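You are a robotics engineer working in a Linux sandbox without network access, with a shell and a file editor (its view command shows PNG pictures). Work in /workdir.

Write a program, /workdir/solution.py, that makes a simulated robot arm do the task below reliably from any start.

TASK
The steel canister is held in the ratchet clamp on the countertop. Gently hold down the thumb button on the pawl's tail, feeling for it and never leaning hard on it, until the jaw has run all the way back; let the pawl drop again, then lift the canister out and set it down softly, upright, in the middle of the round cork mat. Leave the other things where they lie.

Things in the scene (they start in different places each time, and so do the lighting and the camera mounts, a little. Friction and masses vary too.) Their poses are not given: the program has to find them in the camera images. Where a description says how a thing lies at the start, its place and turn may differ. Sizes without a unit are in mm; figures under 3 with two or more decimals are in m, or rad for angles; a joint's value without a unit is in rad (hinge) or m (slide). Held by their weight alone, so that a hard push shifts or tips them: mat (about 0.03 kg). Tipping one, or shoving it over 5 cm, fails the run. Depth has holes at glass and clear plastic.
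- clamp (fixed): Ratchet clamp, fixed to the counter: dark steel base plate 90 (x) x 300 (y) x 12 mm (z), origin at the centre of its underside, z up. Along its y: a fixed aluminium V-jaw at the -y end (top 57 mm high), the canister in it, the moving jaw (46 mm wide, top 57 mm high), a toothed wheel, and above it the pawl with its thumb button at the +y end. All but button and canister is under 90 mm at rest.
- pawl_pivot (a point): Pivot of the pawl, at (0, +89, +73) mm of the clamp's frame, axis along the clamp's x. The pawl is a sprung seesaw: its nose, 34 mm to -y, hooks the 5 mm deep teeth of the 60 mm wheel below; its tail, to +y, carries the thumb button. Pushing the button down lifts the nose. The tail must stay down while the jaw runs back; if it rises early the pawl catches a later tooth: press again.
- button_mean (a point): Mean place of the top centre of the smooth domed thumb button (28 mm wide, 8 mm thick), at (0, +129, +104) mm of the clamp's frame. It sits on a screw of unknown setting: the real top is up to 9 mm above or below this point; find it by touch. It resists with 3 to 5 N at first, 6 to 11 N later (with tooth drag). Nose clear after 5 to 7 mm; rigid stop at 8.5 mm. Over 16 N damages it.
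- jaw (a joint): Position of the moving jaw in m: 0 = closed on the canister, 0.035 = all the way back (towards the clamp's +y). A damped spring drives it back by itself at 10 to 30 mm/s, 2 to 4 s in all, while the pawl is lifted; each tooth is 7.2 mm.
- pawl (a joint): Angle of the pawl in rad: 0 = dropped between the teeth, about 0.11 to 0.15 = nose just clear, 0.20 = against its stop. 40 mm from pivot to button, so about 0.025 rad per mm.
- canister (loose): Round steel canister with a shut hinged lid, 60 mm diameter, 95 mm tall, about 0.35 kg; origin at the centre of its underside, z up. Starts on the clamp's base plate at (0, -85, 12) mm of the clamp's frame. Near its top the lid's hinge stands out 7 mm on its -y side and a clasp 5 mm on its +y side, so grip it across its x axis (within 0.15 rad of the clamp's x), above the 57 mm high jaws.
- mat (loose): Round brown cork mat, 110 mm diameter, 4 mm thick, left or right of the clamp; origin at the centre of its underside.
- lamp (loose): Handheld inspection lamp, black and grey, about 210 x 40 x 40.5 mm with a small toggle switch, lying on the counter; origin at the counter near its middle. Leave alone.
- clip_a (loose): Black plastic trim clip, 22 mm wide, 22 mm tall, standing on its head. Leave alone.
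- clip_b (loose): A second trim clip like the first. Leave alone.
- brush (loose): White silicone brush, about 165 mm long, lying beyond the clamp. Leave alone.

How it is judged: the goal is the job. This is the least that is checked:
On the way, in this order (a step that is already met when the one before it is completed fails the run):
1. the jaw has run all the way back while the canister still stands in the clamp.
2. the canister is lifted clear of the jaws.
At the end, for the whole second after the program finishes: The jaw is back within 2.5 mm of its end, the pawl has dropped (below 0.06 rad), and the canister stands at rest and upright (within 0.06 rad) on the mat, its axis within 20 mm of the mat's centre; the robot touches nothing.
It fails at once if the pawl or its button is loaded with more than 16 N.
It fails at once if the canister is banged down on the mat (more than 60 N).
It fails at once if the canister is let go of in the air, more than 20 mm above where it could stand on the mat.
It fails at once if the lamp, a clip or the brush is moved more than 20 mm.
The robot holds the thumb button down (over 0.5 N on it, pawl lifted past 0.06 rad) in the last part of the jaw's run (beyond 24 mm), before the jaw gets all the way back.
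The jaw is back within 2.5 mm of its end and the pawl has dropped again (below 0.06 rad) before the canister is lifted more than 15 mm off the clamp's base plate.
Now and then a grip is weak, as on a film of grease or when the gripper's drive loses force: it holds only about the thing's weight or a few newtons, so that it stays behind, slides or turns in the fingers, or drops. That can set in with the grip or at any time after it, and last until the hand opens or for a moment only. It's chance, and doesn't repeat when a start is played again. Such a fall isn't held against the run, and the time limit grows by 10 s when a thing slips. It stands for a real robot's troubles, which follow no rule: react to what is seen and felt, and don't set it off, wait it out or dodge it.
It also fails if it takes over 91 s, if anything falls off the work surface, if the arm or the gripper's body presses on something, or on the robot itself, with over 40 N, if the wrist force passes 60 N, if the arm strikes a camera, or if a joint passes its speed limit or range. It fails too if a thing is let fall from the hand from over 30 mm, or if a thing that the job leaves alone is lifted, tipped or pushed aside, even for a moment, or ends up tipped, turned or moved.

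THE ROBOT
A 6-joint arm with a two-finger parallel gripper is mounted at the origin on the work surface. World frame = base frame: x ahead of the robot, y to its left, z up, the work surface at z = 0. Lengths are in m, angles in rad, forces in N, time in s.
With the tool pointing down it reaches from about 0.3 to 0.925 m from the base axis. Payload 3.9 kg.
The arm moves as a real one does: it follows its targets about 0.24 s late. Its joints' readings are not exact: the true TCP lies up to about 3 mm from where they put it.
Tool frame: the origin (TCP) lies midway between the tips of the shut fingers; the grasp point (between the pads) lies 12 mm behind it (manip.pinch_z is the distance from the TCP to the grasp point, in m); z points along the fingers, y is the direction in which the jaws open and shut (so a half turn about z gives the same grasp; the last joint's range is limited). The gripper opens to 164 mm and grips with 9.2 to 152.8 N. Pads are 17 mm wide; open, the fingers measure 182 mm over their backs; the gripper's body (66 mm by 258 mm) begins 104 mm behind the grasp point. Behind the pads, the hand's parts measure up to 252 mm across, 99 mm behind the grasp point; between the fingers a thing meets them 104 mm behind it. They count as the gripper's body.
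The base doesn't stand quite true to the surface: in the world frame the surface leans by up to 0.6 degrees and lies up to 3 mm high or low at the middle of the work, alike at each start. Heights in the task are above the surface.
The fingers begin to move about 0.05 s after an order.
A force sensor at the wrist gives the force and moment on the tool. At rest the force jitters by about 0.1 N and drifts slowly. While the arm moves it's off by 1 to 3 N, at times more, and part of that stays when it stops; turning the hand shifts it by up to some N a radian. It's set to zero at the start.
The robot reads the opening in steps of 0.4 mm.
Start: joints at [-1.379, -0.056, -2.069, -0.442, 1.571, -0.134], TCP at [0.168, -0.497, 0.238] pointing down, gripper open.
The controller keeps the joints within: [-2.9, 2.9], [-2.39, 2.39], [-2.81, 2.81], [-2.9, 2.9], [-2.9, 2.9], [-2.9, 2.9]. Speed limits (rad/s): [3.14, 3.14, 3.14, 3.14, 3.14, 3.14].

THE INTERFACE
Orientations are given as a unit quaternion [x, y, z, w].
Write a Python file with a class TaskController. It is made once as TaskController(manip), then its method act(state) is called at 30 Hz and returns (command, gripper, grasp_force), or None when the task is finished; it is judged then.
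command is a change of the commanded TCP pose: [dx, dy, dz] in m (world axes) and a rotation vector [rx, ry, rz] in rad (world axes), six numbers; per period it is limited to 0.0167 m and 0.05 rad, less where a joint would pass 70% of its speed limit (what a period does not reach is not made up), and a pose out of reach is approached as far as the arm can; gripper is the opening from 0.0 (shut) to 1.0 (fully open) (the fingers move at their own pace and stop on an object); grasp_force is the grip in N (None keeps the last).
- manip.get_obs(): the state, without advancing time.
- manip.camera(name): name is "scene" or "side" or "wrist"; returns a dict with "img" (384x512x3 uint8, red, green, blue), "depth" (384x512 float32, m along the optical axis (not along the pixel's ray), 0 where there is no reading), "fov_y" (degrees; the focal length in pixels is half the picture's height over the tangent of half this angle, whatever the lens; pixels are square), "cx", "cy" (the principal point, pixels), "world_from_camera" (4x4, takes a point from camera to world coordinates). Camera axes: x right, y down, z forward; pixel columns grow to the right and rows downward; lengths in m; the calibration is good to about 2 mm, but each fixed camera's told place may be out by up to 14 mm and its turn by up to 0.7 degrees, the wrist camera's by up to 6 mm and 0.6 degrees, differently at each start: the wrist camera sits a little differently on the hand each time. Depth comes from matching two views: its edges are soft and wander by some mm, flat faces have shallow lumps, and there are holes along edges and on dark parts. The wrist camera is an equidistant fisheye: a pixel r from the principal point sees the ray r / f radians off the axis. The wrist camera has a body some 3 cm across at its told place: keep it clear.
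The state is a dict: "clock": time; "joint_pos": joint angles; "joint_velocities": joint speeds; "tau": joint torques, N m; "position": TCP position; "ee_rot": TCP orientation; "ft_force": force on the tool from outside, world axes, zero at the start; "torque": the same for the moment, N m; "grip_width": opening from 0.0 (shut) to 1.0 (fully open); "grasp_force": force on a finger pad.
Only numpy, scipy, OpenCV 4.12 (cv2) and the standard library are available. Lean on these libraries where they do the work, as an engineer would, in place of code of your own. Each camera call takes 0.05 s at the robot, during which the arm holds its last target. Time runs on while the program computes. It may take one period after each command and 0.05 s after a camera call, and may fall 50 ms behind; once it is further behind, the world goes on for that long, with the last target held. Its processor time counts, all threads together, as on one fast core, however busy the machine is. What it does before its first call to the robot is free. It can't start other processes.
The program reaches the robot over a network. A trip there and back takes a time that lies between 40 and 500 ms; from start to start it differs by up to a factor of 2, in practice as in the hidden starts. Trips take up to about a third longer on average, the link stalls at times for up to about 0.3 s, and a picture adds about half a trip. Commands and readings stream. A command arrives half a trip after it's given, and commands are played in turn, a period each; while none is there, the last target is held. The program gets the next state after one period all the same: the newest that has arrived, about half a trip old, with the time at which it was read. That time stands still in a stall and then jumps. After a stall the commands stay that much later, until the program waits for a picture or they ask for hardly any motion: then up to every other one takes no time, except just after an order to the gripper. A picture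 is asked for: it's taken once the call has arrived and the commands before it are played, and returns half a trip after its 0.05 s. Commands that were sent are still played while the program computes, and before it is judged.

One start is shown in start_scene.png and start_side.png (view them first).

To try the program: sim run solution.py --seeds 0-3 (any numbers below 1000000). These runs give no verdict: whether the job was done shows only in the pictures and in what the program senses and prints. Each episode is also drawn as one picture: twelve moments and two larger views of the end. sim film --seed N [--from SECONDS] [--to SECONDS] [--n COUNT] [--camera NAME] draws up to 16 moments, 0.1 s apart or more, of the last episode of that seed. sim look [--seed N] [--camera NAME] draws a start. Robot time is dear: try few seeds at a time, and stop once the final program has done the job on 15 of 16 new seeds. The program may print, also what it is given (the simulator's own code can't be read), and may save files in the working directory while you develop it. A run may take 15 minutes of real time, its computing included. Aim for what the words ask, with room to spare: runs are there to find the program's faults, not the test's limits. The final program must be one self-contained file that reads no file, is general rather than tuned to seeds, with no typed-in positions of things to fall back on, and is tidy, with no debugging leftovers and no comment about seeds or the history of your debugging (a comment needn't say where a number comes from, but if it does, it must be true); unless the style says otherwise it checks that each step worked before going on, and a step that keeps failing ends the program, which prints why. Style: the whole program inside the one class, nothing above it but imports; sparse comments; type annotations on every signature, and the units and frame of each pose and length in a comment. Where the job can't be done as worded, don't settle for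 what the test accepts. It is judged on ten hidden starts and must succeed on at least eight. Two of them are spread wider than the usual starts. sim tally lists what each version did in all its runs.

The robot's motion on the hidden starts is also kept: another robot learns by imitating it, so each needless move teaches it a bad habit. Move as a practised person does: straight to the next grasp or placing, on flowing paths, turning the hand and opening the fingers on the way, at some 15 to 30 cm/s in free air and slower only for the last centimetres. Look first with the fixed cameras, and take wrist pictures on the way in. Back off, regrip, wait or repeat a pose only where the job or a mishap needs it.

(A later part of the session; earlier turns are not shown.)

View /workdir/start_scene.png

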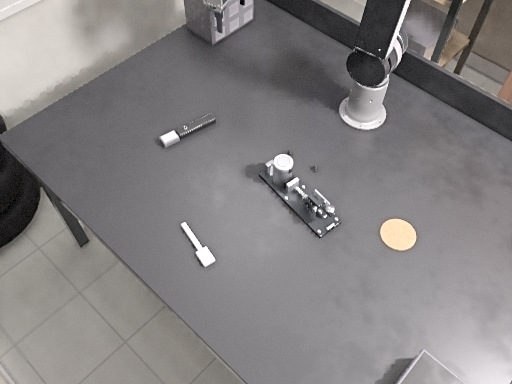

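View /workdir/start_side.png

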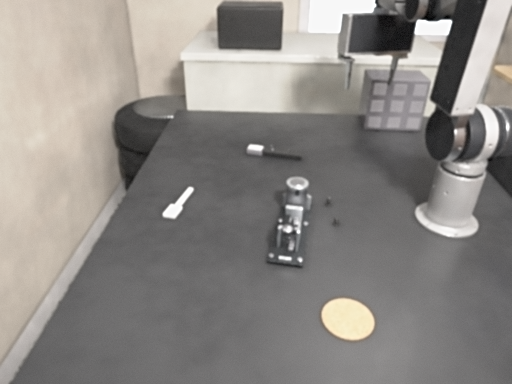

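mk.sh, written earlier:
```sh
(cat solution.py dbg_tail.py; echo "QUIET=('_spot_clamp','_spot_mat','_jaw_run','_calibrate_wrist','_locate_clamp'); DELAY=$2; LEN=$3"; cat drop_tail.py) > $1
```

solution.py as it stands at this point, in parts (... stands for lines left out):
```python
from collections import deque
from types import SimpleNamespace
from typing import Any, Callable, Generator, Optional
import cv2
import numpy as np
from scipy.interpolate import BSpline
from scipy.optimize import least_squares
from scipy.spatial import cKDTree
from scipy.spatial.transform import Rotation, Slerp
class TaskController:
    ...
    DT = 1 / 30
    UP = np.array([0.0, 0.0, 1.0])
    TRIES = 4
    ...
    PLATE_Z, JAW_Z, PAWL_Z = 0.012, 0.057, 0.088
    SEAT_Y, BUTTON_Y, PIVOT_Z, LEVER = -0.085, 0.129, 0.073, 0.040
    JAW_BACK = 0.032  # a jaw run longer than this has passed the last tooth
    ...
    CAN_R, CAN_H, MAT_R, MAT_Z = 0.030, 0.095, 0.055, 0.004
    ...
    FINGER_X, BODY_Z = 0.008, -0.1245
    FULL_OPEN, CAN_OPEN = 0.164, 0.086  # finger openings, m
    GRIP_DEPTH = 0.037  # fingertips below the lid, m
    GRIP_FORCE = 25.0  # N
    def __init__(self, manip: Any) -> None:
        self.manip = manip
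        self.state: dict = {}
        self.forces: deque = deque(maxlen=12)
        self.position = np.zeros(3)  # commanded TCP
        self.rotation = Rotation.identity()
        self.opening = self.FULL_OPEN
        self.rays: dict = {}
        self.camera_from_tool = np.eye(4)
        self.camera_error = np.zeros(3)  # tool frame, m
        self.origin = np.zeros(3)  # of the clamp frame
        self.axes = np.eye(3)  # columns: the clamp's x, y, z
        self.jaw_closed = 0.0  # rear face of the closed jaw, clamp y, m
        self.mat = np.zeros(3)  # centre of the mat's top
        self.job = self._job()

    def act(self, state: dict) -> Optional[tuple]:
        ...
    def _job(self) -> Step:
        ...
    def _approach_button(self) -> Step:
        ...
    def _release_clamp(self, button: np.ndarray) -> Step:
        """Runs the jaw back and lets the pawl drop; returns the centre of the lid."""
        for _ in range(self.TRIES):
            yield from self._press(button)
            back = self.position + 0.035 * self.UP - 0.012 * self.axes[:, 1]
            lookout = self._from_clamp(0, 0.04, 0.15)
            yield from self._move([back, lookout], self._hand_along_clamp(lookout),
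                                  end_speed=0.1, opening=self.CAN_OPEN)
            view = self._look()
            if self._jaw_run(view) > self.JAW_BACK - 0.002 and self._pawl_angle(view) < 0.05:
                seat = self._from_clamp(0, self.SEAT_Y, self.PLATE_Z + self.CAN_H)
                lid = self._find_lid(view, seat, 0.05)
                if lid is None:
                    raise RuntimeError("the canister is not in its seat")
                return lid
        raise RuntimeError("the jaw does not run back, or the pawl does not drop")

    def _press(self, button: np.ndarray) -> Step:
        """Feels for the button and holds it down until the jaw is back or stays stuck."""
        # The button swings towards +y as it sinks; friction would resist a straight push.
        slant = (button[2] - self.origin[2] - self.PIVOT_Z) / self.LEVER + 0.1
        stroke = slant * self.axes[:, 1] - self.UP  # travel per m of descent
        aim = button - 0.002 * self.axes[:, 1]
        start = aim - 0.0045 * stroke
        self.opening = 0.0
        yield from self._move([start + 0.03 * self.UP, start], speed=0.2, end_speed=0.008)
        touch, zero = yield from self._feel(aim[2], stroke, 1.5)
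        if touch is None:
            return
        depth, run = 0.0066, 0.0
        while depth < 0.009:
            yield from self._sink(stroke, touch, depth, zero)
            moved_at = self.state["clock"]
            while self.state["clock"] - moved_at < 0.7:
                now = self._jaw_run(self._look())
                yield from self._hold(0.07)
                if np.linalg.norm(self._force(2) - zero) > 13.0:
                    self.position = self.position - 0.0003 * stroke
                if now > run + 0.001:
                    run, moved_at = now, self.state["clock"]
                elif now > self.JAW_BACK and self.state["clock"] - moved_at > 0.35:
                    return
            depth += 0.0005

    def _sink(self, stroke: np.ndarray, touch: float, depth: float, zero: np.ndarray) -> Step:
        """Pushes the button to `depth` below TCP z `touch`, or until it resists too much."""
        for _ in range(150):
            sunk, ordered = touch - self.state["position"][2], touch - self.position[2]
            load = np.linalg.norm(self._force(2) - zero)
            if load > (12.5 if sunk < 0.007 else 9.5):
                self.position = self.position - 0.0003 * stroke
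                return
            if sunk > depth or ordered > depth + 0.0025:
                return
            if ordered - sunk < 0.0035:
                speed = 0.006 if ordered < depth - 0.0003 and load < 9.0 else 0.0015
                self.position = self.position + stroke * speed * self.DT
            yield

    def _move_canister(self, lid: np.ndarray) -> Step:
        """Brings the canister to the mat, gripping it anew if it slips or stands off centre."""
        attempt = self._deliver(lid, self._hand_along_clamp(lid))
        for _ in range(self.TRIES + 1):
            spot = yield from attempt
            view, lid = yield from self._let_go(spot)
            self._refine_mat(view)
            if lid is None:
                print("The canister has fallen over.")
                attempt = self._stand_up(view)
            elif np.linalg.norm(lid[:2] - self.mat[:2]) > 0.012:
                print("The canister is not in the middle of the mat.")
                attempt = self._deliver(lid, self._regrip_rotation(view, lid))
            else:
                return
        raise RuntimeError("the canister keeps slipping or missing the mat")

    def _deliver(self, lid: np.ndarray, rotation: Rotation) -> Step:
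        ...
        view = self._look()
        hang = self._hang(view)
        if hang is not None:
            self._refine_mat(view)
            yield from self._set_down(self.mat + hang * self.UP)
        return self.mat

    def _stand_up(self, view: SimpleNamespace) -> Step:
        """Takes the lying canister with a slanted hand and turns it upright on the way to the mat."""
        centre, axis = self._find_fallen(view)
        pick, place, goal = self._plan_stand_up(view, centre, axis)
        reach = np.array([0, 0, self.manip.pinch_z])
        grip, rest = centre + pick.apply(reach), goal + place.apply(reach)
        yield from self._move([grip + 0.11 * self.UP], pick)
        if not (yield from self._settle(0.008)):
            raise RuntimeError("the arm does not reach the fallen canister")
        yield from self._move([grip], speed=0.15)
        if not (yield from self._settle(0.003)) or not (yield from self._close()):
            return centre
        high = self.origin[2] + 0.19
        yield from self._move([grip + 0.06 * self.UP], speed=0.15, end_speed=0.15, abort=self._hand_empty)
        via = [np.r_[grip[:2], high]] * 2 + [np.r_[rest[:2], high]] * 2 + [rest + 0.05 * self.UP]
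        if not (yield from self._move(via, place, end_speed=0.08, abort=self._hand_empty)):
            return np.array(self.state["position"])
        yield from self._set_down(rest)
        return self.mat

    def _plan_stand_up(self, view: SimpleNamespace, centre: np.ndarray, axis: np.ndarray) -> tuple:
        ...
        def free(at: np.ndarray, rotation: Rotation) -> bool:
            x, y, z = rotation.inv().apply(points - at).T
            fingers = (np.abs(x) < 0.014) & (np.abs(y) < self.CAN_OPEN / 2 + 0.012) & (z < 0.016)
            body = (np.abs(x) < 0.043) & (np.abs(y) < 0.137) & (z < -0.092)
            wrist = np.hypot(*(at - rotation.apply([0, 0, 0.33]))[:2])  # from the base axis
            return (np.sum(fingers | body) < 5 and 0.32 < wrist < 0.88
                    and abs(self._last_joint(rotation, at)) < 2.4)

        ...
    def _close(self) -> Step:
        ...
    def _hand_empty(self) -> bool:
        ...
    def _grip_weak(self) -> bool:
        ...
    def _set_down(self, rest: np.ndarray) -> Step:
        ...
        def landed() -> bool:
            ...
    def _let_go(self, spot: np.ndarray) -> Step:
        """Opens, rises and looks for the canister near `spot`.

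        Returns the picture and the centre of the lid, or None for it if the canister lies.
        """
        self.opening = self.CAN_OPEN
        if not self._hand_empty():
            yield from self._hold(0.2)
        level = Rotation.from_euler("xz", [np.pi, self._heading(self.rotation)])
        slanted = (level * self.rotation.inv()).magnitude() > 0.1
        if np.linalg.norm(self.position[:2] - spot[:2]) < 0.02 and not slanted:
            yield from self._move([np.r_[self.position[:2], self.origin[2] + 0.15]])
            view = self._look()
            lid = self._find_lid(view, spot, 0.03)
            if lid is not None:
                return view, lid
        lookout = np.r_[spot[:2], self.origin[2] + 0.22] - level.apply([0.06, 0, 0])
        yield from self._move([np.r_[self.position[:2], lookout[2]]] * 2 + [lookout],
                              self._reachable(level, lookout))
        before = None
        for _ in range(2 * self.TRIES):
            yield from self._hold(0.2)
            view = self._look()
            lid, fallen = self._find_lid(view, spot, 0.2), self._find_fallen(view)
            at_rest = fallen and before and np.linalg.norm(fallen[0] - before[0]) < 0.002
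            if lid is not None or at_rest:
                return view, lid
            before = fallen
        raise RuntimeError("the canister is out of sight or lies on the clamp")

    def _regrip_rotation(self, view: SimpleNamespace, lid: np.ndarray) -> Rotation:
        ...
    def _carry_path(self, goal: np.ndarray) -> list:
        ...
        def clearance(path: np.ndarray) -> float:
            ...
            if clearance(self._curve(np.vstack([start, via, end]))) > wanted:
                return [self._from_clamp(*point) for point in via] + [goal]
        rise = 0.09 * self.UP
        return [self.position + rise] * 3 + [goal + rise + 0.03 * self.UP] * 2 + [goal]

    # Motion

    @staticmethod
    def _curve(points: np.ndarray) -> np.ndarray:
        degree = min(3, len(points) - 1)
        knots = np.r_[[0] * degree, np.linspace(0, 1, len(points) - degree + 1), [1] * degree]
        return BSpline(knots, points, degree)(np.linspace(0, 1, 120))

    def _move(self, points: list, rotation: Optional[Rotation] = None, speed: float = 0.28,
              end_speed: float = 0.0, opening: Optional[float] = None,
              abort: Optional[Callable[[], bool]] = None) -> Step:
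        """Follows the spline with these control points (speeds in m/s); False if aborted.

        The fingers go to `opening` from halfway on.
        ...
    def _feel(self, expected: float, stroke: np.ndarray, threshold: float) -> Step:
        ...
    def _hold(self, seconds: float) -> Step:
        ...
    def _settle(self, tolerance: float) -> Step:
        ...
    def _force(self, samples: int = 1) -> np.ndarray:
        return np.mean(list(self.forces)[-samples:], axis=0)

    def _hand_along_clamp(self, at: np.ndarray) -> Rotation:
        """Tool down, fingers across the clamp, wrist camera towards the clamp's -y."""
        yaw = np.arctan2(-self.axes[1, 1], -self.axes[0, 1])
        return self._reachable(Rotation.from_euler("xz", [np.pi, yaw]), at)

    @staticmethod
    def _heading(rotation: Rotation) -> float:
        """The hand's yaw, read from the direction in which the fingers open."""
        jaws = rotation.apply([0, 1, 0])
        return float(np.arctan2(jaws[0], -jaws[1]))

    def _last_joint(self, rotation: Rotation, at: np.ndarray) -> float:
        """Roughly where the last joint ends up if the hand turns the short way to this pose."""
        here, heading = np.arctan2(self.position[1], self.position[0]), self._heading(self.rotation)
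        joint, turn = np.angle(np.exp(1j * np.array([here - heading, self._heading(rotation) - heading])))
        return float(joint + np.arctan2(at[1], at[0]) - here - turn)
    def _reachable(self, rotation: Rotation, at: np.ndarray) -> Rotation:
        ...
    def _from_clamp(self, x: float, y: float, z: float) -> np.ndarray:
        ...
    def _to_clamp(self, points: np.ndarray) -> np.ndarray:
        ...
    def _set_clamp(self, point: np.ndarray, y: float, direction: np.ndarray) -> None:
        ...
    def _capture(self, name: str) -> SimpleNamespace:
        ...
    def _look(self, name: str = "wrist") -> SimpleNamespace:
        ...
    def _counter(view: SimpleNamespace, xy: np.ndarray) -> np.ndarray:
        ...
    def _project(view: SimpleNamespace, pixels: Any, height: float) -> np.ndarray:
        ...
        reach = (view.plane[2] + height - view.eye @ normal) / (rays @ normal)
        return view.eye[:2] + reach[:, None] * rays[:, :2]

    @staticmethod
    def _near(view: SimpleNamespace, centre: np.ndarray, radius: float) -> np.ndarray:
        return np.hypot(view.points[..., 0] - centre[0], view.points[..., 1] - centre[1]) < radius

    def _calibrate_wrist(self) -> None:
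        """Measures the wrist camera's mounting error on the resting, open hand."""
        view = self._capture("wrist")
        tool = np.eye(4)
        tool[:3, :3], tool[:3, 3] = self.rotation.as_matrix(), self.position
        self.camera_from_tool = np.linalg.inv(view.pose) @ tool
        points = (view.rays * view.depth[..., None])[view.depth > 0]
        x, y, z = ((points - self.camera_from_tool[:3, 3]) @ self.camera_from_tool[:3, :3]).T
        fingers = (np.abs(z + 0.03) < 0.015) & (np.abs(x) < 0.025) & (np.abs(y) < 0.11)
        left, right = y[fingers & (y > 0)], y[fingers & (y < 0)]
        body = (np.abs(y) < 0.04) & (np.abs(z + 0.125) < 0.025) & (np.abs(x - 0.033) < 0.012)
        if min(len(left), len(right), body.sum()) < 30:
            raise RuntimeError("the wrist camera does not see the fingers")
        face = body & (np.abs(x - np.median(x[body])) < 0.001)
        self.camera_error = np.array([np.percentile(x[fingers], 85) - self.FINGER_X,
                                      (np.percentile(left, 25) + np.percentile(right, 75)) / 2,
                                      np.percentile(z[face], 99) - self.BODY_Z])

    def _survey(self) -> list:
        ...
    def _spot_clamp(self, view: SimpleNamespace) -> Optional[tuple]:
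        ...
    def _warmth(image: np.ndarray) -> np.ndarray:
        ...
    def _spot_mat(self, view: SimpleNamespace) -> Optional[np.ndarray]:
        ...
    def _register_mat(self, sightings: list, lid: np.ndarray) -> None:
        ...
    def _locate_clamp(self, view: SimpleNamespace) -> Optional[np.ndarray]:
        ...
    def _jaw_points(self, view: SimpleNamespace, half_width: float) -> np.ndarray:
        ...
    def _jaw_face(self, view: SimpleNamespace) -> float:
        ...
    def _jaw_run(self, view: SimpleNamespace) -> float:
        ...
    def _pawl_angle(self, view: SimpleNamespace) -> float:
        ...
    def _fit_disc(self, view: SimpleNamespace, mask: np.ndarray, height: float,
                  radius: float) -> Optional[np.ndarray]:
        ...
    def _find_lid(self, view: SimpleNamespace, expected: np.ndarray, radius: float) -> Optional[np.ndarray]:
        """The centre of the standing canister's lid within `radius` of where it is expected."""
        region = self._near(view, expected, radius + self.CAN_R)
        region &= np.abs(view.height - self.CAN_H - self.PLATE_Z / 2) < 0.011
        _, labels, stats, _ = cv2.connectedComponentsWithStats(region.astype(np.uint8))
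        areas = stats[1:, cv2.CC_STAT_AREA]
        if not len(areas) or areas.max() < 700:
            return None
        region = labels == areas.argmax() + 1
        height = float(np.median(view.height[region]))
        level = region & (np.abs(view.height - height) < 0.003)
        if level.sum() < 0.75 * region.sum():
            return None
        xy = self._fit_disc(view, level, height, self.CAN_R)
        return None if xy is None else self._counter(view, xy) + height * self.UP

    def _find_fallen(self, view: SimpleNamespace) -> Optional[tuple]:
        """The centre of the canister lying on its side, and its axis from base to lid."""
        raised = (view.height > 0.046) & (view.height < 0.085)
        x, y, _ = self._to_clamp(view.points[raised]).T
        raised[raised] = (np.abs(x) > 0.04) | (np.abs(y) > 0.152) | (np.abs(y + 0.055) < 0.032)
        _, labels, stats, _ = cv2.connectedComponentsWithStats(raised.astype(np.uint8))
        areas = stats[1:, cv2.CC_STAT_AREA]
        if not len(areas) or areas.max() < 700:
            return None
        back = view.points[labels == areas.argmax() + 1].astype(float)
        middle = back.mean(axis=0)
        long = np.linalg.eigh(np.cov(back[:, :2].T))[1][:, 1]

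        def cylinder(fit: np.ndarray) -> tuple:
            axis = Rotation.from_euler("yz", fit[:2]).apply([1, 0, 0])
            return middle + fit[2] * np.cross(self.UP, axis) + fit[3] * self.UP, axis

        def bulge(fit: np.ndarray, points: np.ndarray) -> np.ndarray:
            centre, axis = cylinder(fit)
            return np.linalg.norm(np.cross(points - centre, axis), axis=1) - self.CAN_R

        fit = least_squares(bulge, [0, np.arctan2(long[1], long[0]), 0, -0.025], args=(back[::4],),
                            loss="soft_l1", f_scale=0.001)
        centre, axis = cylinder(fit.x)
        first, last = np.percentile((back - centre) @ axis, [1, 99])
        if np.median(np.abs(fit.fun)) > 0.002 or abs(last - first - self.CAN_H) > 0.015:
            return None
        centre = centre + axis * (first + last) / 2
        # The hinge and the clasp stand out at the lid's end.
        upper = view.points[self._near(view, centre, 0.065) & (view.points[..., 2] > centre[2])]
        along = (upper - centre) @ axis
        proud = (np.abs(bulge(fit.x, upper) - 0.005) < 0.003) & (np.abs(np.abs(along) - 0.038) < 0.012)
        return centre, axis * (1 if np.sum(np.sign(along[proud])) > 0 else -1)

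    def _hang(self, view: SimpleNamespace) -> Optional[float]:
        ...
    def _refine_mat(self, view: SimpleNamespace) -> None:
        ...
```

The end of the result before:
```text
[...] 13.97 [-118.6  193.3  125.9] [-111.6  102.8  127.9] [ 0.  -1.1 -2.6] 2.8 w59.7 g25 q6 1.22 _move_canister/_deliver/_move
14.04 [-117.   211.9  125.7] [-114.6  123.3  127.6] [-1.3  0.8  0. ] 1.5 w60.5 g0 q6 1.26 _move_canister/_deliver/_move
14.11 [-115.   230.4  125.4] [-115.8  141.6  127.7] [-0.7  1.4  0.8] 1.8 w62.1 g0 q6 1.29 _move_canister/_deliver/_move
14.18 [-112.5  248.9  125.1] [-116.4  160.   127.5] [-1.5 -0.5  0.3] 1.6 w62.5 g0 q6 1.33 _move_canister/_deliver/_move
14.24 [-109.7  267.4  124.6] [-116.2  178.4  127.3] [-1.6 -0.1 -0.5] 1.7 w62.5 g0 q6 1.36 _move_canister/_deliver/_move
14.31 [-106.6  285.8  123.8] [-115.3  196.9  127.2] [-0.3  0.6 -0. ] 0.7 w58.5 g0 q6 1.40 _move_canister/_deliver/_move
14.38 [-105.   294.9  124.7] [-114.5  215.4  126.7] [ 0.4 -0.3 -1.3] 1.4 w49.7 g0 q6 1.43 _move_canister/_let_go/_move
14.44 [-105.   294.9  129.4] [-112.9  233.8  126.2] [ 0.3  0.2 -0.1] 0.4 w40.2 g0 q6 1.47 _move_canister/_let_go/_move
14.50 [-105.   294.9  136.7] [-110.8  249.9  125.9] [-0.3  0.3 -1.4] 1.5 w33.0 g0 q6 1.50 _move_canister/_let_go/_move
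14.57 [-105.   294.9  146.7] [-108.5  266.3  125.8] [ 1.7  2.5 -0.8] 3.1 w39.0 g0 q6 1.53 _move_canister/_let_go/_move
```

```bash
cd /workdir; python3 - <<'E'
s=open('solution.py').read()
def rep(a,b,new):
    global s
    i=s.index(a); j=s.index(b,i); s=s[:i]+new+s[j:]
def sub(a,b):
    global s
    assert s.count(a)==1,a
    s=s.replace(a,b)
sub("def _find_fallen(self, view: SimpleNamespace)","def _find_fallen(self, view: SimpleNamespace, spot: np.ndarray)")
sub('"""The centre of the canister lying on its side, and its axis from base to lid."""','"""The centre of the canister lying near `spot`, and its axis from base to lid."""')
sub("raised = (view.height > 0.046) & (view.height < 0.085)","raised = self._near(view, spot, 0.24) & (view.height > 0.046) & (view.height < 0.085)")
sub("""        _, labels, stats, _ = cv2.connectedComponentsWithStats(raised.astype(np.uint8))
        areas = stats[1:, cv2.CC_STAT_AREA]
        if not len(areas) or areas.max() < 700:
            return None
        back = view.points[labels == areas.argmax() + 1].astype(float)
""","""        back = view.points[self._largest_patch(raised)].astype(float)
        if len(back) < 700:
            return None
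""")
sub("""        _, labels, stats, _ = cv2.connectedComponentsWithStats(region.astype(np.uint8))
        areas = stats[1:, cv2.CC_STAT_AREA]
        if not len(areas) or areas.max() < 700:
            return None
        region = labels == areas.argmax() + 1
""","""        region = self._largest_patch(region)
        if region.sum() < 700:
            return None
""")
sub("    def _calibrate_wrist(",'''    @staticmethod
    def _largest_patch(mask: np.ndarray) -> np.ndarray:
        count, labels, stats, _ = cv2.connectedComponentsWithStats(mask.astype(np.uint8))
        return labels == stats[1:, cv2.CC_STAT_AREA].argmax() + 1 if count > 1 else mask

    def _calibrate_wrist(''')
sub("self._find_fallen(view)\n            at_rest","self._find_fallen(view, spot)\n            at_rest")
sub("def _stand_up(self, view: SimpleNamespace) -> Step:","def _stand_up(self, view: SimpleNamespace, centre: np.ndarray, axis: np.ndarray) -> Step:")
sub("        centre, axis = self._find_fallen(view)\n","")
rep("            if lid is None:\n                print(\"The canister has fallen","        raise RuntimeError(\"the canister keeps",'''            if lid is None:
                print("The canister lies on its side.")
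                attempt = self._stand_up(view, *self._find_fallen(view, spot))
                continue
            miss = np.linalg.norm(lid[:2] - self.mat[:2])
            print(f"The canister stands {miss * 1000:.0f} mm from the middle of the mat.")
            if miss < 0.012:
                return
            attempt = self._deliver(lid, self._regrip_rotation(view, lid))
''')
sub("""            if self._jaw_run(view) > self.JAW_BACK - 0.002 and self._pawl_angle(view) < 0.05:
""","""            run, pawl = self._jaw_run(view), self._pawl_angle(view)
            print(f"Pressed with up to {self.peak_load:.1f} N: "
                  f"jaw {run * 1000:.0f} mm back, pawl at {pawl:.2f} rad.")
            if run > self.JAW_BACK - 0.002 and pawl < 0.05:
""")
sub("""                if np.linalg.norm(self._force(2) - zero) > 13.0:""","""                if self._button_load(zero) > 13.0:""")
sub("""            load = np.linalg.norm(self._force(2) - zero)
""","""            load = self._button_load(zero)
""")
sub("    def _move_canister(",'''    def _button_load(self, zero: np.ndarray) -> float:
        load = float(np.linalg.norm(self._force(2) - zero))
        self.peak_load = max(self.peak_load, load)
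        return load

    def _move_canister(''')
sub("        self.job = self._job()","        self.peak_load = 0.0  # on the button, N\n        self.job = self._job()")
sub("0.32 < wrist < 0.88\n","inner < wrist < 0.88\n")
sub("""            return (np.sum(fingers | body)""","""            inner = 0.3 + 0.05 * np.hypot(*rotation.apply([0, 0, 1])[:2])
            return (np.sum(fingers | body)""")
open('solution.py','w').write(s)
E
sh mk.sh d2.py 1.5 7; sim run d2.py --seeds 6; cat solution.py
```

```text
seed 6: ran (39.08 s)
  peaks (forces smoothed over 0.04 s; joint_speed as a share of its limit): {'wrist_N': 13.18, 'joint_speed': 0.36}
  printed:
    Pressed with up to 7.7 N: jaw 33 mm back, pawl at 0.01 rad.
    10.08 _find_lid [547.7 -83.6 105.5] 
    10.08 _register_mat None [ 4.242e+02  3.607e+02 -1.000e-01]
    12.65 _hang 57.9 
    15.20 _find_lid None 
    15.20 _find_fallen ([392.8  77.4  26.6], [-923.6  383.5    2.5]) 
    15.57 _find_lid None 
    15.57 _find_fallen ([392.7  77.5  26.7], [-922.6  385.7    6.4]) 
    15.57 _refine_mat None [424.2 360.7  -1.5]
    The canister lies on its side.
    15.57 _find_fallen ([392.7  77.5  26.7], [-922.6  385.7    6.4]) 
    25.86 _find_lid None 
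    27.11 _find_lid None 
    27.11 _find_fallen ([424.6 363.8  28.1], [-697.4  716.7    4.6]) 
    27.48 _find_lid None 
    27.48 _find_fallen ([425.1 363.1  28. ], [-698.3  715.7    6.8]) 
    27.48 _refine_mat None [423.8 370.4  -2. ]
    The canister lies on its side.
    27.48 _find_fallen ([425.1 363.1  28. ], [-698.3  715.7    6.8]) 
    37.58 _find_lid [424.1 374.   94. ] 
    37.58 _find_fallen None 
    37.58 _refine_mat None [423.3 368.8  -2. ]
    The canister stands 5 mm from the middle of the mat.
    tag 11719_5749
seed 6 drawn, picture: /workdir/pics/film_32_6.png
1 run
from collections import deque
from types import SimpleNamespace
from typing import Any, Callable, Generator, Optional

import cv2
import numpy as np
from scipy.interpolate import BSpline
from scipy.optimize import least_squares
from scipy.spatial import cKDTree
from scipy.spatial.transform import Rotation, Slerp


class TaskController:
    """Frees the canister from the ratchet clamp and stands it on the mat.

    Lengths are in m, angles in rad, forces in N and times in s. Poses are in the
    world frame unless noted; a "height" is measured from the counter. Each step
    is a generator that sets the target pose and yields once per control period.
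    """

    Step = Generator[None, None, Any]

    DT = 1 / 30
    UP = np.array([0.0, 0.0, 1.0])
    TRIES = 4

    # Clamp frame, m.
    PLATE_Z, JAW_Z, PAWL_Z = 0.012, 0.057, 0.088
    SEAT_Y, BUTTON_Y, PIVOT_Z, LEVER = -0.085, 0.129, 0.073, 0.040
    JAW_BACK = 0.032  # a jaw run longer than this has passed the last tooth
    # Canister and mat, m.
    CAN_R, CAN_H, MAT_R, MAT_Z = 0.030, 0.095, 0.055, 0.004
    # Hand, tool frame, m: front face of the fingers, lower edge of the body as seen in depth.
    FINGER_X, BODY_Z = 0.008, -0.1245
    FULL_OPEN, CAN_OPEN = 0.164, 0.086  # finger openings, m
    GRIP_DEPTH = 0.037  # fingertips below the lid, m
    GRIP_FORCE = 25.0  # N

    def __init__(self, manip: Any) -> None:
        self.manip = manip
        self.state: dict = {}
        self.forces: deque = deque(maxlen=12)
        self.position = np.zeros(3)  # commanded TCP
        self.rotation = Rotation.identity()
        self.opening = self.FULL_OPEN
        self.rays: dict = {}
        self.camera_from_tool = np.eye(4)
        self.camera_error = np.zeros(3)  # tool frame, m
        self.origin = np.zeros(3)  # of the clamp frame
        self.axes = np.eye(3)  # columns: the clamp's x, y, z
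        self.jaw_closed = 0.0  # rear face of the closed jaw, clamp y, m
        self.mat = np.zeros(3)  # centre of the mat's top
        self.peak_load = 0.0  # on the button, N
        self.job = self._job()

    def act(self, state: dict) -> Optional[tuple]:
        if not self.state:
            self.position = np.array(state["position"], float)
            self.rotation = Rotation.from_quat(state["ee_rot"])
        self.state = state
        self.forces.append(np.array(state["ft_force"], float))
        position, rotation = self.position.copy(), self.rotation
        try:
            next(self.job)
        except StopIteration:
            return None
        except RuntimeError as reason:
            print(f"Stopped: {reason}")
            return None
        command = np.r_[self.position - position, (self.rotation * rotation.inv()).as_rotvec()]
        return command, self.opening / self.FULL_OPEN, self.GRIP_FORCE

    # The job

    def _job(self) -> Step:
        sightings = self._survey()
        self._calibrate_wrist()
        button = yield from self._approach_button()
        lid = yield from self._release_clamp(button)
        self._register_mat(sightings, lid)
        yield from self._move_canister(lid)

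    def _approach_button(self) -> Step:
        """Brings the hand over the button; returns the centre of its top."""
        self.opening = 0.05
        via = [self._from_clamp(0, self.SEAT_Y, 0.21)]
        for _ in range(self.TRIES):
            above = self._from_clamp(0, self.BUTTON_Y + 0.008, 0.175)
            yield from self._move(via + [above], self._hand_along_clamp(above), end_speed=0.06)
            via = []
            button = self._locate_clamp(self._look())
            if button is not None:
                return button
        raise RuntimeError("the wrist camera does not find the thumb button")

    def _release_clamp(self, button: np.ndarray) -> Step:
        """Runs the jaw back and lets the pawl drop; returns the centre of the lid."""
        for _ in range(self.TRIES):
            yield from self._press(button)
            back = self.position + 0.035 * self.UP - 0.012 * self.axes[:, 1]
            lookout = self._from_clamp(0, 0.04, 0.15)
            yield from self._move([back, lookout], self._hand_along_clamp(lookout),
                                  end_speed=0.1, opening=self.CAN_OPEN)
            view = self._look()
            run, pawl = self._jaw_run(view), self._pawl_angle(view)
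            print(f"Pressed with up to {self.peak_load:.1f} N: "
                  f"jaw {run * 1000:.0f} mm back, pawl at {pawl:.2f} rad.")
            if run > self.JAW_BACK - 0.002 and pawl < 0.05:
                seat = self._from_clamp(0, self.SEAT_Y, self.PLATE_Z + self.CAN_H)
                lid = self._find_lid(view, seat, 0.05)
                if lid is None:
                    raise RuntimeError("the canister is not in its seat")
                return lid
        raise RuntimeError("the jaw does not run back, or the pawl does not drop")

    def _press(self, button: np.ndarray) -> Step:
        """Feels for the button and holds it down until the jaw is back or stays stuck."""
        # The button swings towards +y as it sinks; friction would resist a straight push.
        slant = (button[2] - self.origin[2] - self.PIVOT_Z) / self.LEVER + 0.1
        stroke = slant * self.axes[:, 1] - self.UP  # travel per m of descent
        aim = button - 0.002 * self.axes[:, 1]
        start = aim - 0.0045 * stroke
        self.opening = 0.0
        yield from self._move([start + 0.03 * self.UP, start], speed=0.2, end_speed=0.008)
        touch, zero = yield from self._feel(aim[2], stroke, 1.5)
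        if touch is None:
            return
        depth, run = 0.0066, 0.0
        while depth < 0.009:
            yield from self._sink(stroke, touch, depth, zero)
            moved_at = self.state["clock"]
            while self.state["clock"] - moved_at < 0.7:
                now = self._jaw_run(self._look())
                yield from self._hold(0.07)
                if self._button_load(zero) > 13.0:
                    self.position = self.position - 0.0003 * stroke
                if now > run + 0.001:
                    run, moved_at = now, self.state["clock"]
                elif now > self.JAW_BACK and self.state["clock"] - moved_at > 0.35:
                    return
            depth += 0.0005

    def _sink(self, stroke: np.ndarray, touch: float, depth: float, zero: np.ndarray) -> Step:
        """Pushes the button to `depth` below TCP z `touch`, or until it resists too much."""
        for _ in range(150):
            sunk, ordered = touch - self.state["position"][2], touch - self.position[2]
            load = self._button_load(zero)
            if load > (12.5 if sunk < 0.007 else 9.5):
                self.position = self.position - 0.0003 * stroke
                return
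            if sunk > depth or ordered > depth + 0.0025:
                return
            if ordered - sunk < 0.0035:
                speed = 0.006 if ordered < depth - 0.0003 and load < 9.0 else 0.0015
                self.position = self.position + stroke * speed * self.DT
            yield

    def _button_load(self, zero: np.ndarray) -> float:
        load = float(np.linalg.norm(self._force(2) - zero))
        self.peak_load = max(self.peak_load, load)
        return load

    def _move_canister(self, lid: np.ndarray) -> Step:
        """Brings the canister to the mat, gripping it anew if it slips or stands off centre."""
        attempt = self._deliver(lid, self._hand_along_clamp(lid))
        for _ in range(self.TRIES + 1):
            spot = yield from attempt
            view, lid = yield from self._let_go(spot)
            self._refine_mat(view)
            if lid is None:
                print("The canister lies on its side.")
                attempt = self._stand_up(view, *self._find_fallen(view, spot))
                continue
            miss = np.linalg.norm(lid[:2] - self.mat[:2])
            print(f"The canister stands {miss * 1000:.0f} mm from the middle of the mat.")
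            if miss < 0.012:
                return
            attempt = self._deliver(lid, self._regrip_rotation(view, lid))
        raise RuntimeError("the canister keeps slipping or missing the mat")

    def _deliver(self, lid: np.ndarray, rotation: Rotation) -> Step:
        """Grips, carries and sets down; returns the point over which the canister was left."""
        grip, base = lid - self.GRIP_DEPTH * self.UP, lid - self.CAN_H * self.UP
        yield from self._move([lid + 0.045 * self.UP, lid + 0.02 * self.UP, grip], rotation)
        if not (yield from self._settle(0.003)) or not (yield from self._close()):
            return lid
        on_mat = np.linalg.norm(lid[:2] - self.mat[:2]) < self.MAT_R
        clear = self.mat[2] + 0.02 if on_mat else self.origin[2] + self.JAW_Z + 0.014
        lifted = grip + (clear - base[2]) * self.UP + 0.003 * self.axes[:, 1]
        if not (yield from self._move([lifted], speed=0.15, end_speed=0.04, abort=self._hand_empty)):
            return lid
        hang = self._hang(self._look())
        if hang is None:
            return lid
        if hang > self.CAN_H - self.GRIP_DEPTH + 0.004 or self._grip_weak():
            yield from self._set_down(np.r_[lifted[:2], base[2] + hang])
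            return lid
        goal = self.mat + (hang + (0.02 if on_mat else 0.035)) * self.UP
        arrived = yield from self._move(self._carry_path(goal), self._reachable(rotation, goal),
                                        end_speed=0.04, abort=self._hand_empty)
        if not arrived:
            return np.array(self.state["position"])
        view = self._look()
        hang = self._hang(view)
        if hang is not None:
            self._refine_mat(view)
            yield from self._set_down(self.mat + hang * self.UP)
        return self.mat

    def _stand_up(self, view: SimpleNamespace, centre: np.ndarray, axis: np.ndarray) -> Step:
        """Takes the lying canister with a slanted hand and turns it upright on the way to the mat."""
        pick, place, goal = self._plan_stand_up(view, centre, axis)
        reach = np.array([0, 0, self.manip.pinch_z])
        grip, rest = centre + pick.apply(reach), goal + place.apply(reach)
        yield from self._move([grip + 0.11 * self.UP], pick)
        if not (yield from self._settle(0.008)):
            raise RuntimeError("the arm does not reach the fallen canister")
        yield from self._move([grip], speed=0.15)
        if not (yield from self._settle(0.003)) or not (yield from self._close()):
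            return centre
        high = self.origin[2] + 0.19
        yield from self._move([grip + 0.06 * self.UP], speed=0.15, end_speed=0.15, abort=self._hand_empty)
        via = [np.r_[grip[:2], high]] * 2 + [np.r_[rest[:2], high]] * 2 + [rest + 0.05 * self.UP]
        if not (yield from self._move(via, place, end_speed=0.08, abort=self._hand_empty)):
            return np.array(self.state["position"])
        yield from self._set_down(rest)
        return self.mat

    def _plan_stand_up(self, view: SimpleNamespace, centre: np.ndarray, axis: np.ndarray) -> tuple:
        """The hand's rotation at the grip and at the mat, and the goal of the canister's centre.

        Where a slanted hand has no room, the plan is to lay the canister on the mat first.
        """
        points = view.points[(view.height > 0.008) & (view.height < 0.13)].astype(float)
        own = np.linalg.norm(np.cross(points - centre, axis), axis=1) < self.CAN_R + 0.009
        points = points[~(own & (np.abs((points - centre) @ axis) < 0.06))][::3]

        def free(at: np.ndarray, rotation: Rotation) -> bool:
            x, y, z = rotation.inv().apply(points - at).T
            fingers = (np.abs(x) < 0.014) & (np.abs(y) < self.CAN_OPEN / 2 + 0.012) & (z < 0.016)
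            body = (np.abs(x) < 0.043) & (np.abs(y) < 0.137) & (z < -0.092)
            wrist = np.hypot(*(at - rotation.apply([0, 0, 0.33]))[:2])  # from the base axis
            inner = 0.3 + 0.05 * np.hypot(*rotation.apply([0, 0, 1])[:2])
            return (np.sum(fingers | body) < 5 and inner < wrist < 0.88
                    and abs(self._last_joint(rotation, at)) < 2.4)

        across = np.cross(axis, self.UP)
        across /= np.linalg.norm(across)
        raise_lid = Rotation.from_rotvec(across * np.arccos(axis[2]))
        outward = self.mat / np.linalg.norm(self.mat)
        best, best_cost = None, np.inf
        for slant in (0.78, 0.5, 0.0):
            pointing = -np.cos(slant) * np.cross(across, axis) - np.sin(slant) * axis
            tip = raise_lid if slant else Rotation.identity()
            goal = self.mat + (self.CAN_H / 2 if slant else self.CAN_R + 0.003) * self.UP
            for jaws in (across, -across):
                pick = Rotation.from_matrix(np.column_stack([np.cross(jaws, pointing), jaws, pointing]))
                if not free(centre, pick):
                    continue
                for turn in np.arange(-2.0, 2.01, 0.4):
                    change = Rotation.from_rotvec([0, 0, turn]) * tip
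                    cost = (pick * self.rotation.inv()).magnitude() + abs(turn) - 12 * slant
                    cost += 5 * abs(change.apply(axis) @ outward)
                    if cost < best_cost and free(goal, change * pick):
                        best, best_cost = (pick, change * pick, goal), cost
        if best is None:
            raise RuntimeError("the canister lies where the hand cannot take it")
        return best

    def _close(self) -> Step:
        """Shuts the fingers; True if they hold something as wide as the canister firmly."""
        self.opening = 0.0
        for _ in range(36):
            yield
            if self._hand_empty():
                break
< truncated lines 306-516 >
...))

    def _look(self, name: str = "wrist") -> SimpleNamespace:
        """A picture with world points (NaN in holes), the counter's plane and heights above it."""
        view = self._capture(name)
        view.eye = view.pose[:3, 3]
        if name == "wrist":
            view.tool = view.pose @ self.camera_from_tool
            view.eye = view.eye - view.tool[:3, :3] @ self.camera_error
        view.rays = cv2.transform(view.rays, view.pose[:3, :3])
        depth = np.where(view.depth > 0, view.depth, np.nan)
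        view.points = view.rays * depth[..., None] + view.eye.astype(np.float32)
        sample = view.points[::5, ::5].reshape(-1, 3).astype(float)
        sample = sample[(np.abs(sample[:, 2]) < 0.04) & (np.hypot(sample[:, 0], sample[:, 1]) < 1.0)]
        if len(sample) < 200:
            raise RuntimeError(f"the {name} camera does not see the counter")
        design = np.c_[sample[:, :2], np.ones(len(sample))]
        view.plane = np.array([0, 0, np.median(sample[:, 2])])
        for band in (0.015, 0.008, 0.005, 0.003):
            flat = np.abs(design @ view.plane - sample[:, 2]) < band
            view.plane = np.linalg.lstsq(design[flat], sample[flat, 2], rcond=None)[0]
        view.height = cv2.transform(view.points, np.r_[-view.plane[:2], 1, -view.plane[2]][None])
        return view

    @staticmethod
    def _counter(view: SimpleNamespace, xy: np.ndarray) -> np.ndarray:
        """The point of the counter at `xy`."""
        return np.r_[xy[:2], view.plane @ np.r_[xy[:2], 1]]

    @staticmethod
    def _project(view: SimpleNamespace, pixels: Any, height: float) -> np.ndarray:
        """World xy where these pixels' rays are `height` above the counter."""
        normal = np.r_[-view.plane[:2], 1]
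        rays = view.rays[pixels]
        reach = (view.plane[2] + height - view.eye @ normal) / (rays @ normal)
        return view.eye[:2] + reach[:, None] * rays[:, :2]

    @staticmethod
    def _near(view: SimpleNamespace, centre: np.ndarray, radius: float) -> np.ndarray:
        return np.hypot(view.points[..., 0] - centre[0], view.points[..., 1] - centre[1]) < radius

    @staticmethod
    def _largest_patch(mask: np.ndarray) -> np.ndarray:
        count, labels, stats, _ = cv2.connectedComponentsWithStats(mask.astype(np.uint8))
        return labels == stats[1:, cv2.CC_STAT_AREA].argmax() + 1 if count > 1 else mask

    def _calibrate_wrist(self) -> None:
        """Measures the wrist camera's mounting error on the resting, open hand."""
        view = self._capture("wrist")
        tool = np.eye(4)
        tool[:3, :3], tool[:3, 3] = self.rotation.as_matrix(), self.position
        self.camera_from_tool = np.linalg.inv(view.pose) @ tool
        points = (view.rays * view.depth[..., None])[view.depth > 0]
        x, y, z = ((points - self.camera_from_tool[:3, 3]) @ self.camera_from_tool[:3, :3]).T
        fingers = (np.abs(z + 0.03) < 0.015) & (np.abs(x) < 0.025) & (np.abs(y) < 0.11)
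        left, right = y[fingers & (y > 0)], y[fingers & (y < 0)]
        body = (np.abs(y) < 0.04) & (np.abs(z + 0.125) < 0.025) & (np.abs(x - 0.033) < 0.012)
        if min(len(left), len(right), body.sum()) < 30:
            raise RuntimeError("the wrist camera does not see the fingers")
        face = body & (np.abs(x - np.median(x[body])) < 0.001)
        self.camera_error = np.array([np.percentile(x[fingers], 85) - self.FINGER_X,
                                      (np.percentile(left, 25) + np.percentile(right, 75)) / 2,
                                      np.percentile(z[face], 99) - self.BODY_Z])

    def _survey(self) -> list:
        """Places the clamp roughly; returns (lid xy, mat xy) for each fixed camera that saw both."""
        for _ in range(self.TRIES):
            clamps, sightings = [], []
            for name in ("scene", "side"):
                view = self._look(name)
                clamp, mat = self._spot_clamp(view), self._spot_mat(view)
                if clamp is not None:
                    clamps.append(clamp)
                    if mat is not None:
                        sightings.append((clamp[0], mat))
            if sightings:
                if np.linalg.norm(clamps[0][0] - clamps[-1][0]) > 0.06:
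                    continue
                lid, direction = np.mean(clamps, axis=0)
                self._set_clamp(np.r_[lid, 0], self.SEAT_Y, direction)
                return sightings
        raise RuntimeError("the fixed cameras do not find the clamp and the mat")

    def _spot_clamp(self, view: SimpleNamespace) -> Optional[tuple]:
        """The lid's xy and the direction from it to the pawl."""
        tall = (view.height > 0.07) & (view.height < 0.125)
        xy, height = view.points[tall][:, :2], view.height[tall]
        reach = np.hypot(*xy.T)
        inside = (xy[:, 0] > 0.2) & (reach > 0.25) & (reach < 0.95)
        xy, height = xy[inside], height[inside]
        top = xy[np.abs(height - self.PLATE_Z - self.CAN_H) < 0.01]
        if len(top) < 30:
            return None
        tree, everything = cKDTree(top), cKDTree(xy)
        density = tree.query_ball_point(top, self.CAN_R, return_length=True)
        while density.max() > 25:
            lid = top[density.argmax()]
            density[tree.query_ball_point(lid, 0.05)] = 0
            for _ in range(3):
                lid = top[tree.query_ball_point(lid, 0.04)].mean(axis=0)
            disc, wider = (tree.query_ball_point(lid, r, return_length=True) for r in (0.045, 0.11))
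            around = xy[everything.query_ball_point(lid, 0.24)] - lid
            pawl = around[np.hypot(*around.T) > 0.12]
            if wider < 1.25 * disc and 30 < len(pawl) < 4 * disc:
                direction = np.median(pawl, axis=0)
                return lid, direction / np.linalg.norm(direction)
        return None

    @staticmethod
    def _warmth(image: np.ndarray) -> np.ndarray:
        """How much redder than blue each pixel is, from -1 to 1."""
        red, blue = image[..., 0].astype(np.float32), image[..., 2].astype(np.float32)
        return (red - blue) / (red + blue + 60)

    def _spot_mat(self, view: SimpleNamespace) -> Optional[np.ndarray]:
        """The xy of the cork-coloured disc of the mat's size on the counter."""
        warmth = self._warmth(view.image)
        warmth -= np.median(warmth[::4, ::4][np.abs(view.height[::4, ::4]) < 0.005])
        best, best_error = None, 0.25
        for threshold in (0.05, 0.08, 0.12):
            mask = ((warmth > threshold) & ~(np.abs(view.height) > 0.025)).astype(np.uint8)
            for outline in cv2.findContours(mask, cv2.RETR_EXTERNAL, cv2.CHAIN_APPROX_NONE)[0]:
                if len(outline) < 40:
                    continue
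                rim = self._project(view, (outline[:, 0, 1], outline[:, 0, 0]), self.MAT_Z)
                moments = cv2.moments((rim * 1000).astype(np.float32))
                if moments["m00"] < 1000:
                    continue
                centre = np.array([moments["m10"], moments["m01"]]) / moments["m00"] / 1000
                error = np.sqrt(np.mean((np.hypot(*(rim - centre).T) / self.MAT_R - 1) ** 2))
                if error < best_error and np.hypot(*centre) < 0.95:
                    best, best_error = centre, error
        return best

    def _register_mat(self, sightings: list, lid: np.ndarray) -> None:
        """Places the mat relative to the lid, which cancels the fixed cameras' offsets."""
        xy = lid[:2] + np.mean([mat - seen_lid for seen_lid, mat in sightings], axis=0)
        self.mat = np.r_[xy, self.origin[2] + self.MAT_Z]

    def _locate_clamp(self, view: SimpleNamespace) -> Optional[np.ndarray]:
        """Fixes the clamp frame on the button and the jaw; returns the button's top."""
        region = self._near(view, self._from_clamp(0, self.BUTTON_Y, 0), 0.05)
        region &= (view.height > self.PAWL_Z + 0.002) & (view.height < 0.122)
        if region.sum() < 60:
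            self.origin = self.origin + 0.02 * self.axes[:, 1]
            return None
        top = np.percentile(view.height[region], 85)
        dome = view.points[region & (np.abs(view.height - top) < 0.005)]
        dome = dome[np.linalg.norm(dome - np.median(dome, axis=0), axis=1) < 0.018]
        foot = self._counter(view, dome.mean(axis=0) + 0.0015 * self.axes[:, 1])
        self._set_clamp(foot, self.BUTTON_Y, self.axes[:, 1])
        jaw = self._jaw_points(view, 0.05)
        if len(jaw) < 60 or np.ptp(dome @ self.axes[:, 1]) < 0.02:
            return None
        middle = np.percentile(jaw, [5, 95], axis=0).mean(axis=0)
        self._set_clamp(foot, self.BUTTON_Y, foot - self._from_clamp(*middle))
        self.jaw_closed = self._jaw_face(view)
        return foot + top * self.UP

    def _jaw_points(self, view: SimpleNamespace, half_width: float) -> np.ndarray:
        """Points of the moving jaw's top, clamp frame."""
        points = self._to_clamp(view.points[np.abs(view.height - self.JAW_Z) < 0.003])
        return points[(np.abs(points[:, 0]) < half_width) & (np.abs(points[:, 1] + 0.012) < 0.028)]

    def _jaw_face(self, view: SimpleNamespace) -> float:
        """Clamp y of the moving jaw's rear face."""
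        y = self._jaw_points(view, 0.018)[:, 1]
        if len(y) < 30:
            raise RuntimeError("the wrist camera does not see the jaw")
        return float(np.percentile(y[y > np.percentile(y, 90) - 0.01], 90))

    def _jaw_run(self, view: SimpleNamespace) -> float:
        return self._jaw_face(view) - self.jaw_closed

    def _pawl_angle(self, view: SimpleNamespace) -> float:
        """From the slope of the pawl's flat back."""
        back = np.abs(view.height - self.PAWL_Z - 0.002) < 0.007
        x, y, _ = self._to_clamp(view.points[back]).T
        strip = (np.abs(x - 0.008) < 0.003) & (np.abs(y - 0.074) < 0.014)
        if strip.sum() < 20:
            raise RuntimeError("the wrist camera does not see the pawl")
        return float(-np.polyfit(y[strip], view.height[back][strip], 1)[0])

    def _fit_disc(self, view: SimpleNamespace, mask: np.ndarray, height: float,
                  radius: float) -> Optional[np.ndarray]:
        """The xy of a level disc, from the part of its outline that nothing hides."""
        mask = cv2.morphologyEx(mask.astype(np.uint8), cv2.MORPH_CLOSE, np.ones((3, 3)))
        outlines = cv2.findContours(mask, cv2.RETR_EXTERNAL, cv2.CHAIN_APPROX_NONE)[0]
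        if not outlines:
            return None
        columns, rows = max(outlines, key=cv2.contourArea)[:, 0].T
        hidden = cv2.dilate((view.height > height + 0.015).astype(np.uint8), np.ones((9, 9)))
        free = (hidden[rows, columns] == 0) & (rows > 1)
        if free.sum() < 40:
            return None
        rim = self._project(view, (rows[free], columns[free]), height)
        guess = self._project(view, (rows, columns), height).mean(axis=0)
        fit = least_squares(lambda centre: np.hypot(*(rim - centre).T) - radius, guess,
                            loss="soft_l1", f_scale=0.001)
        return fit.x if np.median(np.abs(fit.fun)) < 0.0025 else None

    def _find_lid(self, view: SimpleNamespace, expected: np.ndarray, radius: float) -> Optional[np.ndarray]:
        """The centre of the standing canister's lid within `radius` of where it is expected."""
        region = self._near(view, expected, radius + self.CAN_R)
        region &= np.abs(view.height - self.CAN_H - self.PLATE_Z / 2) < 0.011
        region = self._largest_patch(region)
        if region.sum() < 700:
            return None
        height = float(np.median(view.height[region]))
        level = region & (np.abs(view.height - height) < 0.003)
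        if level.sum() < 0.75 * region.sum():
            return None
        xy = self._fit_disc(view, level, height, self.CAN_R)
        return None if xy is None else self._counter(view, xy) + height * self.UP

    def _find_fallen(self, view: SimpleNamespace, spot: np.ndarray) -> Optional[tuple]:
        """The centre of the canister lying near `spot`, and its axis from base to lid."""
        raised = self._near(view, spot, 0.24) & (view.height > 0.046) & (view.height < 0.085)
        x, y, _ = self._to_clamp(view.points[raised]).T
        raised[raised] = (np.abs(x) > 0.04) | (np.abs(y) > 0.152) | (np.abs(y + 0.055) < 0.032)
        back = view.points[self._largest_patch(raised)].astype(float)
        if len(back) < 700:
            return None
        middle = back.mean(axis=0)
        long = np.linalg.eigh(np.cov(back[:, :2].T))[1][:, 1]

        def cylinder(fit: np.ndarray) -> tuple:
            axis = Rotation.from_euler("yz", fit[:2]).apply([1, 0, 0])
            return middle + fit[2] * np.cross(self.UP, axis) + fit[3] * self.UP, axis

        def bulge(fit: np.ndarray, points: np.ndarray) -> np.ndarray:
            centre, axis = cylinder(fit)
            return np.linalg.norm(np.cross(points - centre, axis), axis=1) - self.CAN_R

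        fit = least_squares(bulge, [0, np.arctan2(long[1], long[0]), 0, -0.025], args=(back[::4],),
                            loss="soft_l1", f_scale=0.001)
        centre, axis = cylinder(fit.x)
        first, last = np.percentile((back - centre) @ axis, [1, 99])
        if np.median(np.abs(fit.fun)) > 0.002 or abs(last - first - self.CAN_H) > 0.015:
            return None
        centre = centre + axis * (first + last) / 2
        # The hinge and the clasp stand out at the lid's end.
        upper = view.points[self._near(view, centre, 0.065) & (view.points[..., 2] > centre[2])]
        along = (upper - centre) @ axis
        proud = (np.abs(bulge(fit.x, upper) - 0.005) < 0.003) & (np.abs(np.abs(along) - 0.038) < 0.012)
        return centre, axis * (1 if np.sum(np.sign(along[proud])) > 0 else -1)

    def _hang(self, view: SimpleNamespace) -> Optional[float]:
        """How far the canister's lowest point is below the TCP; None if it is not in the hand."""
        tcp = view.tool[:3, 3]
        points = view.points[self._near(view, tcp, 0.024)] - tcp
        lid = points[np.abs(points[:, 2] - 0.025) < 0.028]
        if len(lid) < 100 or self._hand_empty():
            return None
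        lid = lid[np.abs(lid[:, 2] - np.median(lid[:, 2])) < 0.006]
        plane = np.linalg.lstsq(np.c_[lid[:, :2], np.ones(len(lid))], lid[:, 2], rcond=None)[0]
        tilt = max(0.0, np.hypot(*plane[:2]) - 0.04)
        return float(self.CAN_H - np.median(lid[:, 2]) + self.CAN_R * tilt)

    def _refine_mat(self, view: SimpleNamespace) -> None:
        region = self._near(view, self.mat, self.MAT_R + 0.05) & (np.abs(view.height) < 0.012)
        warmth = self._warmth(view.image)
        if region.sum() > 500:
            low, high = np.percentile(warmth[region], [10, 95])
            xy = self._fit_disc(view, region & (warmth > (low + high) / 2), self.MAT_Z, self.MAT_R)
            if xy is not None and high - low > 0.03 and np.linalg.norm(xy - self.mat[:2]) < 0.045:
                self.mat[:2] = xy
        self.mat = self._counter(view, self.mat) + self.MAT_Z * self.UP
```

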